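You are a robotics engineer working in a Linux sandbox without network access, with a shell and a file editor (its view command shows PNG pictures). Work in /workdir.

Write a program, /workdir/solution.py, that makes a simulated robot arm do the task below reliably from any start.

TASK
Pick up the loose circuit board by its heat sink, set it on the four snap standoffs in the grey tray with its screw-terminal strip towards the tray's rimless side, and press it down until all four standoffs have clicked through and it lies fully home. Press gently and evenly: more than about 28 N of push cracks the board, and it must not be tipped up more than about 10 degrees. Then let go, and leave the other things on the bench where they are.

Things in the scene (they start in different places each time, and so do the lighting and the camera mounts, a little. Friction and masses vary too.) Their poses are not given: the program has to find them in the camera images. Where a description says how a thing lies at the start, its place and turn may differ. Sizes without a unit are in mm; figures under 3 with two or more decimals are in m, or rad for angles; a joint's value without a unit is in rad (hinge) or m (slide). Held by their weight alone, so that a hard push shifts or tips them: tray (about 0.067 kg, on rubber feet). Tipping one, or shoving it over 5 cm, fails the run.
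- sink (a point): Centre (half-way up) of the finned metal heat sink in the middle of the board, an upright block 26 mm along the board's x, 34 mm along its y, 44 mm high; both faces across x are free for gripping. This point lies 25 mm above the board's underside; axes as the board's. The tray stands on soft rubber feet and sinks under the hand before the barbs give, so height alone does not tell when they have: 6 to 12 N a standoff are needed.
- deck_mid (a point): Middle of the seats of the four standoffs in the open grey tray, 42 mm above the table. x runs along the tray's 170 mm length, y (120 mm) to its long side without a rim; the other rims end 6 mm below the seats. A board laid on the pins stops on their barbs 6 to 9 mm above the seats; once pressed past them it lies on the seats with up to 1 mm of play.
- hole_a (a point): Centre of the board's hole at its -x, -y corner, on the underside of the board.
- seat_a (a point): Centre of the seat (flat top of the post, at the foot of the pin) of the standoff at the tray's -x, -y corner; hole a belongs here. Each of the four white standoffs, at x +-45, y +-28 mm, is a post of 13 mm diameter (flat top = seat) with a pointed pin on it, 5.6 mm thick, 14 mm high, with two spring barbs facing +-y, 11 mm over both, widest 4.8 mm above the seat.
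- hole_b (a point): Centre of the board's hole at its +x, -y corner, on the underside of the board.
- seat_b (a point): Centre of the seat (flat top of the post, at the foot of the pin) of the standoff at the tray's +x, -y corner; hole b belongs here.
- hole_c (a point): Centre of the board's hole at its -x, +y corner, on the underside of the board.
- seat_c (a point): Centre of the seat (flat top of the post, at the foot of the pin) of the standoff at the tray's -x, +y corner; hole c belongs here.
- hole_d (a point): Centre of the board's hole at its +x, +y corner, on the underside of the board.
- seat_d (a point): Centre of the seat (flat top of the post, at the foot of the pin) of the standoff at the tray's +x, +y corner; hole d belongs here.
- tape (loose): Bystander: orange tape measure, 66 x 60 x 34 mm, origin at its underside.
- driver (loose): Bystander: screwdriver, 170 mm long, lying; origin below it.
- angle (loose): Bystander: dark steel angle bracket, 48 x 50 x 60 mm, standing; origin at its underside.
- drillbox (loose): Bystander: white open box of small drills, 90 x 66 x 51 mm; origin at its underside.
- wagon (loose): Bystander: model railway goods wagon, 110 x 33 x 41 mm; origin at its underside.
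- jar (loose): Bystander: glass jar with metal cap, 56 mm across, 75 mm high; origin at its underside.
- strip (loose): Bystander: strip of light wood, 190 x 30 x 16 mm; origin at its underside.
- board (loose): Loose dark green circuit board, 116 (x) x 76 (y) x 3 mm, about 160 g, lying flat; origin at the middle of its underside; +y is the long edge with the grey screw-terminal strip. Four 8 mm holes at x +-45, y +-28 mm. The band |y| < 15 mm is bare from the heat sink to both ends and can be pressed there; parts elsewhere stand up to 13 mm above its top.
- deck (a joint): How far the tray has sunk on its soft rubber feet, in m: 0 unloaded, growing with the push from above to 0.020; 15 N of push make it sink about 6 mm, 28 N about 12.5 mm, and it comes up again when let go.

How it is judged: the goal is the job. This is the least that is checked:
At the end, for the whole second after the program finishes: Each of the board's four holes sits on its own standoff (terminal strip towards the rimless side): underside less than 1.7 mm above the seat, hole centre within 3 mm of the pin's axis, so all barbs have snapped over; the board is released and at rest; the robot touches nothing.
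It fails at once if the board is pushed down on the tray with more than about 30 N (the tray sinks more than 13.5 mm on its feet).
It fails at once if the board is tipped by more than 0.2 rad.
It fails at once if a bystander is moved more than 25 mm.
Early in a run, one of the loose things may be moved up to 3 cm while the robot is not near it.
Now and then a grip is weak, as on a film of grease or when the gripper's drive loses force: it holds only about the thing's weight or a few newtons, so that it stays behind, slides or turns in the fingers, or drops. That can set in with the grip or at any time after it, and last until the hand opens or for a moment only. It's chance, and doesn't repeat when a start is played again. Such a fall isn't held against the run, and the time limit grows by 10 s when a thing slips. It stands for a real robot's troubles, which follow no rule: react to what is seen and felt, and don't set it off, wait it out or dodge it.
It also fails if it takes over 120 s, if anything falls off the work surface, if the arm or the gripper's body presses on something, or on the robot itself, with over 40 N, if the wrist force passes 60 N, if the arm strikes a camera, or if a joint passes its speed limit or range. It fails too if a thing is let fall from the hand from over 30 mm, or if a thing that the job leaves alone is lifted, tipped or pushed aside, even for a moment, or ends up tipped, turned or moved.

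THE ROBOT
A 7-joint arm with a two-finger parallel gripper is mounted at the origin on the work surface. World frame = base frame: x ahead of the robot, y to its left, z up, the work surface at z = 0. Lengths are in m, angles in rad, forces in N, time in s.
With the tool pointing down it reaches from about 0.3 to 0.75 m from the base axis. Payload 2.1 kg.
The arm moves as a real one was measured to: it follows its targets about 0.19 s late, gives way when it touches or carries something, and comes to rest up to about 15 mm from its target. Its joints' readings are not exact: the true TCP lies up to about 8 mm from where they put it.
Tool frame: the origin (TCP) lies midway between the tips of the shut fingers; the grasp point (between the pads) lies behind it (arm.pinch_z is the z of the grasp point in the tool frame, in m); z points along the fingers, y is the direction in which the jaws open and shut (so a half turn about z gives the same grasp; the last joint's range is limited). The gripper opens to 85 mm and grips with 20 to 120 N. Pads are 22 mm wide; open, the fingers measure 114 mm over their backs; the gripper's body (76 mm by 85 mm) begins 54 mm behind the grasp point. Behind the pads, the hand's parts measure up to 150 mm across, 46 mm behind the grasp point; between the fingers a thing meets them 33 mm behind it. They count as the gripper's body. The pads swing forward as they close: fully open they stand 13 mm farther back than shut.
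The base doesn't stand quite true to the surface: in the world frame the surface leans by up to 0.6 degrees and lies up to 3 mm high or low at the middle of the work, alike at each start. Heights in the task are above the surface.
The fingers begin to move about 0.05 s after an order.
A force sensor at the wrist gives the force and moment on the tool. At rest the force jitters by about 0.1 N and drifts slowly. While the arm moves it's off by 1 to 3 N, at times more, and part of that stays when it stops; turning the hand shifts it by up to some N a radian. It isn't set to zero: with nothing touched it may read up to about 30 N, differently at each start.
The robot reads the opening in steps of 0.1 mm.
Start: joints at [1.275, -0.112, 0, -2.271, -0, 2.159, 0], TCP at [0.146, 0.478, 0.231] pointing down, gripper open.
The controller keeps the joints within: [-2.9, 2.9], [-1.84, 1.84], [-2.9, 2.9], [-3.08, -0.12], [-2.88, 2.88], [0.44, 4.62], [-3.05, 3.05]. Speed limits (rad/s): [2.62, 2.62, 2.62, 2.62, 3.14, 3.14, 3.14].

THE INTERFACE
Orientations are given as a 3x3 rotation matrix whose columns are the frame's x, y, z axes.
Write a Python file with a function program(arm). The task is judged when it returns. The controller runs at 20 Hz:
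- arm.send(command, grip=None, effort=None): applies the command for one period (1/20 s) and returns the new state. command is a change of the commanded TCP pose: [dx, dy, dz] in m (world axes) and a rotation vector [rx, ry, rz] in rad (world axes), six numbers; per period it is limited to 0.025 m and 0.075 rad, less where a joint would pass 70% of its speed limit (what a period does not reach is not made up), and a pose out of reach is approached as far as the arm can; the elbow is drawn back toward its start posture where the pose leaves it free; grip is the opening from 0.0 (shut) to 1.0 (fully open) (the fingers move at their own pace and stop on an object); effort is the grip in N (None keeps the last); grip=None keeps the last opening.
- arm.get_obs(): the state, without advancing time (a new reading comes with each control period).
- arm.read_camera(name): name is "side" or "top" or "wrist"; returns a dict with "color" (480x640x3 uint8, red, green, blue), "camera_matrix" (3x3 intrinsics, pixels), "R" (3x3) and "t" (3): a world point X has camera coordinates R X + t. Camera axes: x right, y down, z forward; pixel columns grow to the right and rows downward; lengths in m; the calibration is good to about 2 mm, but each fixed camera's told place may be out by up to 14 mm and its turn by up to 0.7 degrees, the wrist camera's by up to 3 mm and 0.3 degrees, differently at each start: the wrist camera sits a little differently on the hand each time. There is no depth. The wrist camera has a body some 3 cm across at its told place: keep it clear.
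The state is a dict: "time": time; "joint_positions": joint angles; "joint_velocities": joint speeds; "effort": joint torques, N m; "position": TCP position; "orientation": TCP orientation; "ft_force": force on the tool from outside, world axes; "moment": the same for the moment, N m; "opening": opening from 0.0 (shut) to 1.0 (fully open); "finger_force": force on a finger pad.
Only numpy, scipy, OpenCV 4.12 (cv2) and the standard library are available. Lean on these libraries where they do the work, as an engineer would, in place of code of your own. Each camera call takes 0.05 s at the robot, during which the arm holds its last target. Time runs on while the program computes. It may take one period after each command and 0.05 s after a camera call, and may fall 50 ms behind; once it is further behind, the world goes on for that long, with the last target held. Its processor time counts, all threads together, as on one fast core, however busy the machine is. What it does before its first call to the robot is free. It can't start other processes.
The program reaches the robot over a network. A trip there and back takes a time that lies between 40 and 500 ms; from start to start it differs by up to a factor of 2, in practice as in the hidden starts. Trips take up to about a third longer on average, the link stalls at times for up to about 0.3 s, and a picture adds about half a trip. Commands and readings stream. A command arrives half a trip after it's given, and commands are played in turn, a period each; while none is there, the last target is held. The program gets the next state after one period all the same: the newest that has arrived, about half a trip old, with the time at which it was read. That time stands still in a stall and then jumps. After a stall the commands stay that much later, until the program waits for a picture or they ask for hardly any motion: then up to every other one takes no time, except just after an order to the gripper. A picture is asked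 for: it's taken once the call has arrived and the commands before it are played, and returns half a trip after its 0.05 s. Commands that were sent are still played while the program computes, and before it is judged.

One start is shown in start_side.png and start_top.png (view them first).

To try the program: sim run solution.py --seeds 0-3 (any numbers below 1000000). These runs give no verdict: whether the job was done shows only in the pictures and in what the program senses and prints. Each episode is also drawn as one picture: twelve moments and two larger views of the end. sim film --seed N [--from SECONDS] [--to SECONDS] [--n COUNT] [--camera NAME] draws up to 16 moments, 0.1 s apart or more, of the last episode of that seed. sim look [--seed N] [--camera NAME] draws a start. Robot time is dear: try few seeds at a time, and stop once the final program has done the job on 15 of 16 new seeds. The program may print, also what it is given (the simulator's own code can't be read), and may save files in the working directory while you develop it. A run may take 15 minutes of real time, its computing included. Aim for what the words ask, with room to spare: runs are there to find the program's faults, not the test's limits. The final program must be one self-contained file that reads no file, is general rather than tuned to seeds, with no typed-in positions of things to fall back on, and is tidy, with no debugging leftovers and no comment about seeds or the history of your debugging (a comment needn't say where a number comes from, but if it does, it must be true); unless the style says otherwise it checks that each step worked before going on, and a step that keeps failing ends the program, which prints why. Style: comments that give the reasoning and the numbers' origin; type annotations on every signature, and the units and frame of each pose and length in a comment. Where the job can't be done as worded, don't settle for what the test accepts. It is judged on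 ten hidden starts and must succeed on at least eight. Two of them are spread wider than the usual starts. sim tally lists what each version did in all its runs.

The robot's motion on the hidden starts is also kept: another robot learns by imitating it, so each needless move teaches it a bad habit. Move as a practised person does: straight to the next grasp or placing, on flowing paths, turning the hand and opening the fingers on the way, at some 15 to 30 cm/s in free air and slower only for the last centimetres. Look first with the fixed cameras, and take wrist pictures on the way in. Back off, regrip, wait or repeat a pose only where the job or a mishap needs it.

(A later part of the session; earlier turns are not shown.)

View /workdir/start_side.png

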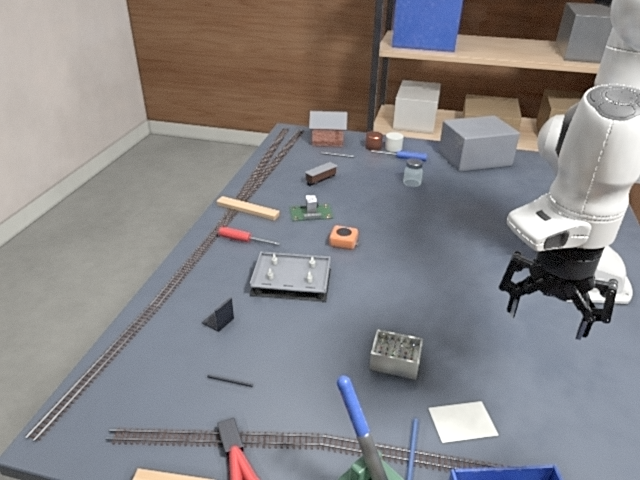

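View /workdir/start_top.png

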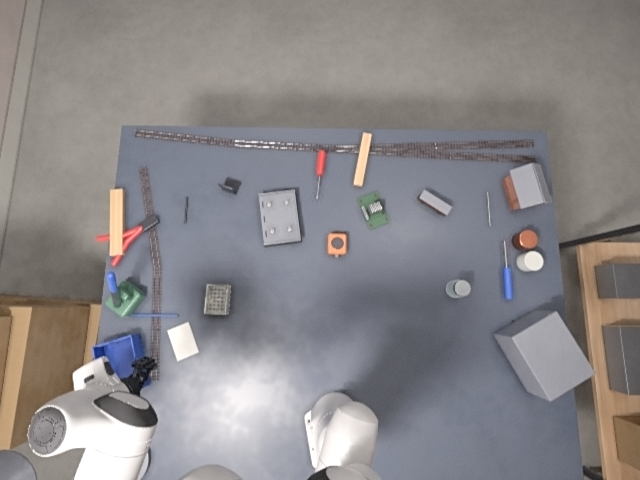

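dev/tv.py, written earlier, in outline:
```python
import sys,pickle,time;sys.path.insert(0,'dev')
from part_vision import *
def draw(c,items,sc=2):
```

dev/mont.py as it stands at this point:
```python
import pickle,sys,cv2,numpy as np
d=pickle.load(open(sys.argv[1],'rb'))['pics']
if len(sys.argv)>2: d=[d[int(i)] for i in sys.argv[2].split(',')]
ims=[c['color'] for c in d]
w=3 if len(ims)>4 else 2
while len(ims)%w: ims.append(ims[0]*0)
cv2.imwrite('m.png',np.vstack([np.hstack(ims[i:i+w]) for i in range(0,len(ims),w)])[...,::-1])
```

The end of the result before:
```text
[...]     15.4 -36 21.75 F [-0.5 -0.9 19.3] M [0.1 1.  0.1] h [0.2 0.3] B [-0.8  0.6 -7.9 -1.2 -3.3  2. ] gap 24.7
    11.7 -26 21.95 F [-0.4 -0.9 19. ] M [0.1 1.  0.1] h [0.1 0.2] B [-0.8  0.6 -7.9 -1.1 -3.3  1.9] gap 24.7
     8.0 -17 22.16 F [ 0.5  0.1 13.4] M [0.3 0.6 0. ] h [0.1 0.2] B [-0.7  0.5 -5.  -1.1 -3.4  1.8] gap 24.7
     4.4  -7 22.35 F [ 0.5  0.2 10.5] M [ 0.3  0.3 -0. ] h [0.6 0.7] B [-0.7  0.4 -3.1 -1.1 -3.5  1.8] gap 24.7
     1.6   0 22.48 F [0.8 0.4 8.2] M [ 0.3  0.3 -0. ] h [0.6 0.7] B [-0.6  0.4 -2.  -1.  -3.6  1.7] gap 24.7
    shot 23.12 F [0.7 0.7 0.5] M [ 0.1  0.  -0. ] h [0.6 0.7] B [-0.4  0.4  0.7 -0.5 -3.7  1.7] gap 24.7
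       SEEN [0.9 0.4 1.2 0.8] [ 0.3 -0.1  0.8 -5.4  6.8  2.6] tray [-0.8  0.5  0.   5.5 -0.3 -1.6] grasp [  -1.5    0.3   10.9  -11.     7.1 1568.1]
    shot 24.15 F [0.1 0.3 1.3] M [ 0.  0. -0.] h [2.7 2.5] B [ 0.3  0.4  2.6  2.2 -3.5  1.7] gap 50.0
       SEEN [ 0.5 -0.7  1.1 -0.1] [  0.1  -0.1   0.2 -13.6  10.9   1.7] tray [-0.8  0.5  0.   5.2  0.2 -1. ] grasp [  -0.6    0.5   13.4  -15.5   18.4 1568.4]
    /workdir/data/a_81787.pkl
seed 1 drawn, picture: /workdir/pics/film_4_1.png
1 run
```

View /workdir/pics/film_4_1.png

```bash
cd /workdir; python3 - <<'E'
import sys;sys.path.insert(0,'dev')
from tv import *
np.set_printoptions(precision=1,suppress=True,linewidth=200)
d=pickle.load(open('data/a_81787.pkl','rb'));L=d['log'];print([(p['i'],p['obs']['time']) for p in d['pics']])
def T(l):
    t=pose(l['position']);t[:3,:3]=l['orientation'];return t
for i in range(d['pics'][3]['i']-30,d['pics'][5]['i']):
    l=L[i];print(i,'%.2f'%l['time'],l['wanted'][:3,3]*1e3,l['position']*1e3,difference(l['target'],l['wanted'])*1e3,np.round(l['joint_velocities']*1e3).astype(int))
for p in d['pics'][2:5]: print(p['obs']['position']*1e3,p['obs']['joint_velocities']*1e3)
E
python3 dev/mont.py data/a_81787.pkl 2,3,4,5,6,9; cp m.png m2.png
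```

View /workdir/m2.png

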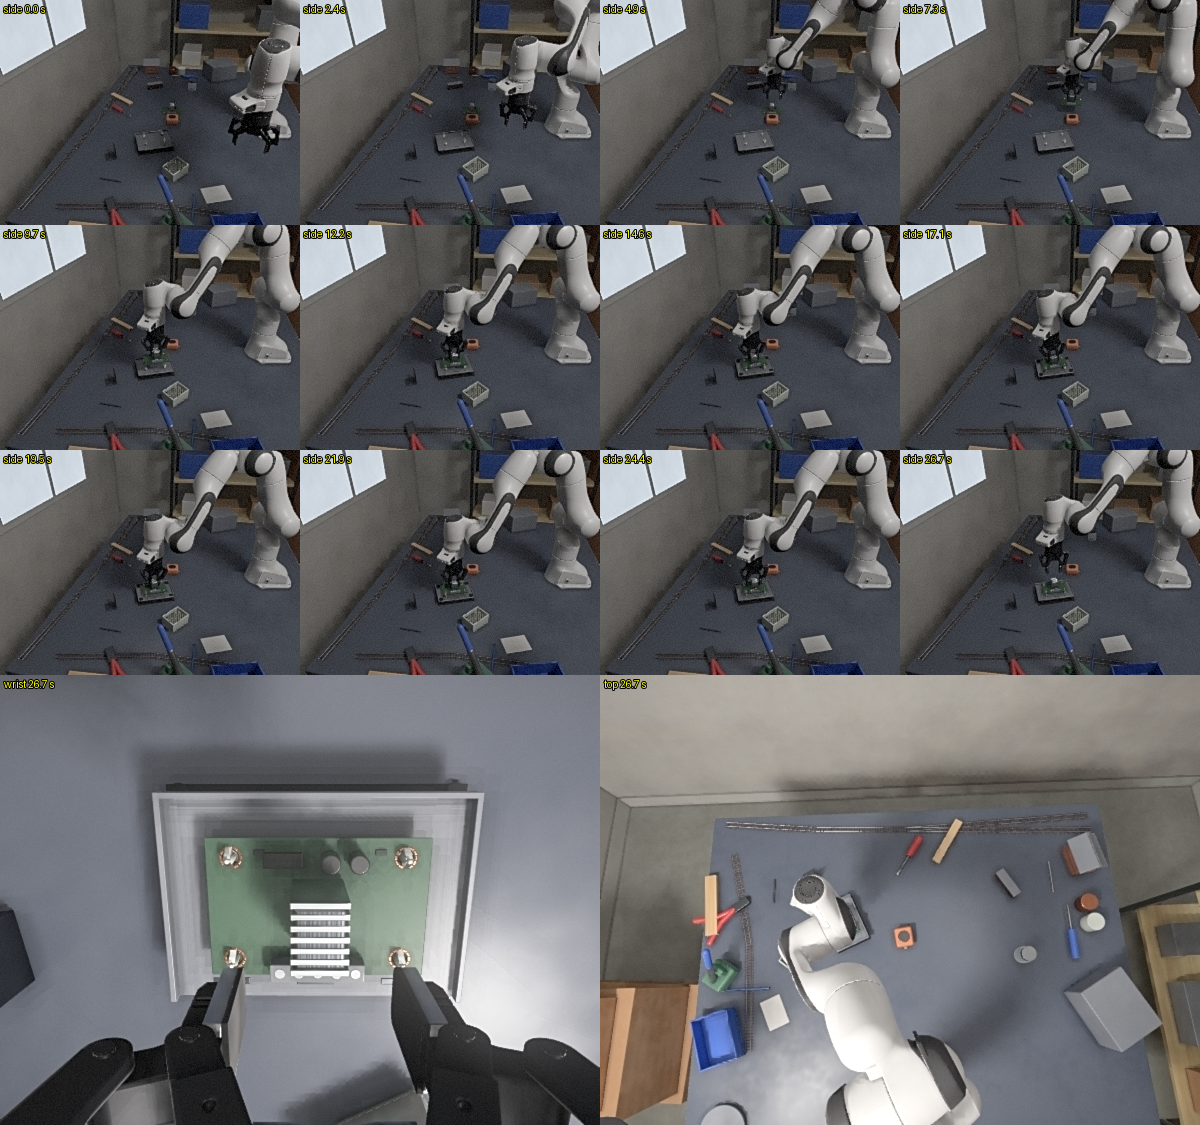

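```text
[(0, 0.3167), (0, 0.7167), (56, 4.275), (138, 8.8667), (154, 10.325), (189, 12.575), (269, 16.9833), (349, 21.475), (373, 23.125), (383, 24.15)]
108 6.92 [480.9 -68.3  89. ] [480.  -77.8  20.9] [-0.5  7.7 18.7 -1.5 -2.7  1.5] [ -47 -155   11    0 -204 -188  143]
109 6.95 [481.4 -61.   93.7] [479.8 -78.   23.1] [ 0.2 10.4 17.1 -2.1 -1.9  4.6] [ -44 -201   -1    0 -247 -226  175]
110 7.00 [482.1 -51.5  97. ] [479.7 -78.2  27.4] [ 0.4 12.3 15.4 -3.1 -1.2  7.2] [ -49 -276    0    0 -307 -288  219]
111 7.07 [482.9 -39.9  99. ] [479.9 -78.4  35.6] [ 0.5 13.9 13.9 -4.2 -0.5  9.5] [ -47 -379    0   -1 -344 -371  252]
112 7.12 [483.8 -26.9 100.1] [480.1 -78.2  43.4] [ 0.8 15.2 12.7 -5.2  0.  11.3] [ -42 -447    0    0 -330 -426  243]
113 7.12 [484.7 -12.8 100.5] [480.2 -78.2  44.9] [ 1.7 15.7 10.7 -7.   1.6 12.4] [ -41 -456    0    0 -326 -433  239]
114 7.17 [485.7   1.7 100.5] [480.5 -77.8  54. ] [ 2.8 15.8  8.6 -9.1  3.3 12.9] [ -34 -500   -2   -1 -292 -463  212]
115 7.26 [486.8  16.4 100.5] [480.9 -76.2  70.5] [  3.9  15.6   6.7 -10.9   4.9  13. ] [ -23 -513   39    0 -223 -459  175]
116 7.31 [487.8  31.1 100.5] [481.3 -73.7  80.1] [  5.   15.5   5.  -12.5   6.3  12.9] [  -8 -480   96    1 -191 -426  184]
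117 7.35 [488.8  45.8 100.5] [481.7 -70.3  87.4] [  5.4  15.6   4.4 -13.2   6.6  12.9] [   2 -433  165    3 -164 -382  204]
118 7.40 [489.8  60.4 100.5] [482.4 -64.2  95.1] [  5.6  15.7   4.3 -13.6   6.3  12.9] [   2 -359  259   -1 -136 -310  233]
119 7.45 [490.8  75.1 100.5] [483.1 -56.2 101.2] [  5.7  15.8   4.3 -13.9   6.1  12.9] [  14 -270  336   -1 -113 -235  266]
120 7.50 [491.8  89.8 100.5] [483.9 -46.2 105.5] [  5.8  16.    4.2 -14.3   5.9  12.9] [  80 -178  362    0  -87 -157  297]
121 7.55 [492.8 104.4 100.5] [484.7 -34.4 108. ] [  6.   16.1   4.1 -14.6   5.6  12.8] [155 -86 371   1 -64 -83 330]
122 7.60 [493.9 119.1 100.5] [485.4 -20.7 108.8] [  6.1  16.3   4.1 -14.8   5.4  12.8] [218   8 377  23 -52 -32 361]
123 7.67 [494.9 133.8 100.5] [485.9  -0.6 108.4] [  6.2  16.4   4.  -15.1   5.1  12.8] [275  56 375  40 -45 -16 389]
124 7.72 [495.9 148.5 100.5] [486.2  15.2 107.5] [  6.3  16.6   3.9 -15.4   4.7  12.8] [296 104 365  83 -43 -15 392]
125 7.75 [496.9 163.1 100.5] [486.4  25.8 106.8] [  6.4  16.7   3.9 -15.6   4.4  12.7] [302 135 356 115 -39 -21 386]
126 7.80 [497.9 177.8 100.5] [487.   41.7 105.6] [  6.5  16.9   3.8 -15.8   4.1  12.7] [303 170 338 162 -33 -32 369]
127 7.88 [498.9 192.3 100.5] [488.   64.5 103.9] [  6.6  17.    3.8 -16.    3.7  12.5] [288 194 298 209 -26 -51 326]
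128 7.92 [499.9 206.4 100.5] [488.9  78.8 103.1] [  6.6  16.7   3.8 -16.2   3.2  11.9] [275 202 282 239 -28 -69 301]
129 7.96 [500.8 219.5 100.5] [489.5  88.2 102.7] [  6.4  15.8   3.8 -16.4   2.7  10.7] [271 205 272 257 -29 -82 290]
130 8.01 [501.6 231.  100.5] [490.5 102.  102.3] [  6.   14.4   4.  -16.5   2.2   9. ] [268 211 261 283 -34 -96 278]
131 8.07 [502.3 240.6 100.5] [491.7 118.2 102.2] [  5.4  12.4   4.1 -16.6   1.6   6.7] [ 271  221  250  315  -38 -113  272]
132 8.12 [502.8 247.9 100.5] [492.8 132.1 102.3] [  4.7  10.1   4.3 -16.7   1.1   4.1] [ 277  232  241  341  -41 -126  268]
133 8.16 [503.1 253.  100.5] [493.7 143.9 102.5] [  4.    7.8   4.5 -16.7   0.6   1.5] [ 282  242  233  363  -44 -135  268]
134 8.21 [503.3 256.1 100.5] [494.7 158.2 102.7] [  3.4   5.7   4.7 -16.8   0.2  -0.8] [ 289  258  224  387  -50 -144  263]
135 8.26 [503.4 257.8 100.5] [495.7 172.6 103. ] [  2.9   4.1   4.8 -16.8  -0.1  -2.6] [ 295  275  212  414  -53 -153  259]
136 8.29 [503.5 258.4 100.5] [496.4 182.3 103.2] [  2.6   2.8   4.9 -16.2   0.1  -4.7] [ 297  285  203  429  -55 -157  255]
137 8.34 [503.5 258.5 100.5] [497.2 196.7 103.4] [  2.7   1.9   4.9 -14.7   0.9  -6. ] [ 298  298  187  445  -57 -161  246]
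138 9.06 [501.4 264.3 100. ] [501.6 263.7 100.1] [  5.6  -4.4   5.1 -13.7  -2.6  -4.3] [ 0  0  1  1  1  0 -1]
139 9.09 [501.6 264.   99.8] [501.6 263.7 100.1] [  7.2  -5.2   4.4 -11.1  -9.5   0.2] [ 1  0  0  0  0  0 -1]
140 9.14 [502.2 263.3  99.1] [501.6 263.7 100.1] [  8.7  -6.9   3.3 -11.9 -18.6   8.1] [1 1 0 0 0 0 1]
141 9.22 [503.1 262.   97.9] [501.6 263.7 100.1] [  9.8  -8.2   2.1  -8.3 -25.4  14. ] [ 1  0  0  0  0 -1  0]
142 9.27 [504.6 260.2  96.2] [501.6 263.7 100.1] [ 10.2  -9.6   1.1  -5.5 -29.   16.5] [ 0  0 -1 -1  0  0  1]
143 9.30 [506.3 258.   94.2] [501.6 263.7 100.1] [ 10.  -11.    0.5  -5.1 -29.2  15.8] [ 0  0 -1  1  0  0  1]
144 9.35 [508.2 255.6  91.9] [501.6 263.7 100.1] [ 10.4 -11.7   0.3  -4.7 -29.2  15.3] [ 0  1  0  1  0 -1  1]
145 9.40 [510.2 253.1  89.5] [501.6 263.7 100.1] [ 10.5 -11.8   0.2  -4.9 -29.3  15.4] [0 0 0 0 1 0 0]
146 9.45 [512.2 250.6  87.2] [501.6 263.7 100.1] [ 10.5 -11.9   0.2  -5.  -29.3  15.4] [0 0 0 0 0 1 0]
147 9.53 [514.1 248.1  84.9] [501.7 263.4 100.1] [ 10.4 -11.8   0.3  -5.2 -29.3  15.5] [  0   0 -12   0   0  -1   1]
148 9.57 [515.8 245.9  82.8] [502.  262.9 100.1] [ 10.2 -11.6   0.6  -5.3 -29.1  15.6] [  0  -1 -27  -1 -32   1   0]
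149 9.60 [517.2 244.1  81.1] [502.3 262.3 100. ] [  9.9 -11.3   1.   -5.3 -28.7  15.9] [ -1   1 -37   0 -48   0   0]
150 9.63 [518.2 242.8  79.9] [502.8 261.3 100. ] [  9.4 -10.8   1.6  -5.3 -28.2  16.2] [ -2   8 -50   0 -54  13  -6]
151 9.68 [518.8 242.1  79.3] [504.2 259.6  99.6] [  9.  -10.4   2.2  -5.3 -27.7  16.5] [-15  23 -61 -15 -38 100 -49]
152 9.76 [519.  241.8  79. ] [507.1 256.2  98.1] [  8.6 -10.    2.6  -5.2 -27.2  16.7] [-37  48 -76 -44 -21 164 -78]
153 9.81 [519.1 241.8  78.9] [509.2 253.2  96.3] [  8.2  -9.4   2.9  -4.6 -26.7  16.5] [-48  68 -83 -49 -24 178 -85]
154 10.38 [521.5 233.3  77.8] [521.6 233.3  77.8] [  5.4  -0.1   4.   -0.2 -26.4  18.1] [-1  0 -2  1  0  3  0]
155 10.43 [521.5 233.4  77.8] [521.7 233.3  77.9] [  5.    0.8   4.    0.  -26.4  15.9] [1 0 3 0 0 1 0]
156 10.47 [521.4 233.8  77.7] [521.7 233.3  77.9] [  4.5   1.8   3.9  -0.5 -27.   10.1] [-1  1 -1  0  1  3  0]
157 10.53 [521.2 234.3  77.5] [521.7 233.3  77.9] [  4.    2.9   3.9  -1.4 -27.7   4.5] [ 2  0  2  0 -1  1  0]
158 10.57 [521.  235.   77.4] [521.7 233.3  77.9] [  3.8   3.4   3.9  -1.7 -28.1  -1.4] [ 0 -1 -1  0  0  0 -1]
159 10.62 [520.8 235.7  77.2] [521.7 233.3  77.9] [  3.6   3.8   3.8  -1.8 -28.3  -5.4] [0 1 0 0 0 1 0]
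160 10.68 [520.6 236.4  77. ] [521.7 233.3  77.9] [  3.5   4.    3.9  -1.4 -28.1  -5.3] [1 0 1 0 0 0 0]
161 10.73 [520.4 237.1  76.9] [521.7 233.3  77.9] [  3.4   4.2   3.9  -1.  -28.   -5.2] [ 0  0 -2  0  0  0  0]
162 10.75 [520.2 237.7  76.7] [521.7 233.3  77.9] [  3.3   4.4   3.9  -0.7 -27.8  -5. ] [0 0 0 0 0 0 1]
163 10.80 [520.  238.4  76.5] [521.7 233.3  77.9] [  3.2   4.6   3.9  -0.4 -27.7  -4.9] [-1  0  0  0  1  1  0]
164 10.86 [519.8 239.1  76.4] [521.8 233.4  77.9] [  3.2   4.8   3.9  -0.1 -27.6  -4.8] [2 0 0 0 0 4 1]
165 10.91 [519.6 239.8  76.2] [521.8 233.6  77.9] [  3.1   5.    3.9   0.1 -27.5  -4.6] [12  0  0  0  0  7  1]
166 10.98 [519.4 240.5  76. ] [521.6 234.5  78. ] [  3.    5.2   3.9   0.4 -27.4  -4.5] [31  0  1  0  0 12 26]
167 11.03 [519.2 241.2  75.8] [521.3 235.5  78. ] [  2.9   5.3   3.8   0.5 -27.2  -4.4] [40  0  1 -1  0 14 51]
168 11.08 [519.  241.7  75.4] [520.9 236.7  78.1] [  3.    5.1   3.6   0.4 -27.1  -4.4] [45  0  0  1  0 13 47]
169 11.13 [518.9 242.1  74.7] [520.6 238.   78.2] [  3.2   4.8   3.3   0.  -27.1  -4.6] [47  0  0  1  0 13 43]
170 11.18 [518.9 242.2  73.7] [520.2 239.3  78.2] [  3.5   4.2   3.   -0.7 -27.1  -5. ] [44  0  1  0  0 14 37]
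171 11.23 [518.9 242.2  72.5] [519.8 240.5  78.3] [  3.8   3.5   2.7  -1.4 -27.4  -5.5] [40  0  0 -2  1 16 32]
172 11.28 [519.  242.2  71.3] [519.5 241.5  78.3] [  4.1   2.9   2.7  -2.2 -27.7  -5.9] [36  0  1 -5  0 20 28]
173 11.33 [519.  242.2  70.1] [519.2 242.5  78.3] [  4.1   2.8   2.7  -2.2 -27.7  -6.1] [31 -1 -1 -6  0 20 24]
174 11.38 [519.  242.2  68.9] [519.  243.3  78.3] [  4.1   2.9   2.7  -1.9 -27.5  -6.1] [28 -1  0 -8  0 23 22]
175 11.43 [519.1 242.2  67.6] [518.7 244.   78.2] [  4.1   2.9   2.7  -1.6 -27.4  -6.2] [ 25   0   0 -10   0  24  19]
176 11.47 [519.1 242.2  66.5] [518.4 244.6  78. ] [  4.    3.    2.7  -1.3 -27.2  -6.2] [ 23   3   0 -11   0  27  18]
177 11.53 [519.1 242.2  65.5] [518.2 245.2  77.8] [  4.    3.1   3.   -0.7 -27.   -6.2] [ 18  10   1 -10   0  32  14]
178 11.56 [519.1 242.2  64.9] [518.1 245.4  77.5] [  3.9   3.2   3.4   0.3 -26.6  -6.1] [ 12  17  -1 -11  -1  36  12]
179 11.61 [519.1 242.2  64.7] [517.9 245.7  76.8] [  3.7   3.4   3.7   1.6 -26.   -5.8] [  4  28  -1 -10  -1  43   8]
180 11.66 [519.1 242.2  64.6] [517.9 245.7  75.9] [  3.6   3.6   4.    3.  -25.3  -5.5] [ 0 38 -4 -8 -1 49  4]
181 11.72 [519.2 242.2  64.5] [517.9 245.5  74.4] [  3.1   4.    3.7   2.5 -14.7  -4.3] [  0  47 -10  -5   0  49   0]
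182 11.79 [519.2 242.2  64.5] [518.  245.1  72.7] [ 2.5  4.3  3.5  2.5 -5.4 -3. ] [  1  53 -10  -3   0  53   0]
183 11.84 [519.2 242.2  64.4] [518.1 244.9  71.4] [ 1.8  4.6  3.2  2.4  4.1 -1.8] [-1 55 -9 -1  0 54 -1]
184 11.88 [519.2 242.2  64.3] [518.2 244.8  70.3] [ 1.5  4.3  3.  -1.1 11.9  1.4] [ 0 53 -7  1 -2 52  0]
185 11.93 [519.2 242.2  64.3] [518.3 244.4  69.1] [ 1.2  4.   2.3 -1.2 13.3  4.7] [  0  41 -19   0   2  28   0]
186 11.98 [519.2 242.2  64.2] [518.5 243.8  68.3] [ 0.8  3.8  1.5 -1.4 14.9  8. ] [  0  30 -19   0   0  26   0]
187 12.03 [519.3 242.3  64.2] [518.6 243.4  67.6] [ 0.5  3.6  0.8 -2.  16.2  8.1] [  0  22 -10   1  -1  20  -1]
188 12.07 [519.3 242.3  64.1] [518.7 243.2  67.2] [ 0.1  3.4 -0.  -2.6 17.6  8.1] [ 0 14 -5  0 -1 12  0]
[463.7 -58.4  90.1] [-77.4   0.9 106.1   0.4   0.5   0.4   0.4]
[501.3 264.4 100.1] [ -5.3  -0.8  -9.3  -0.1  -0.3 -10.3  -0.3]
[521.5 233.2  77.8] [ 0.7  1.4  0.1 -1.2 -0.8 12.5  0.5]
```

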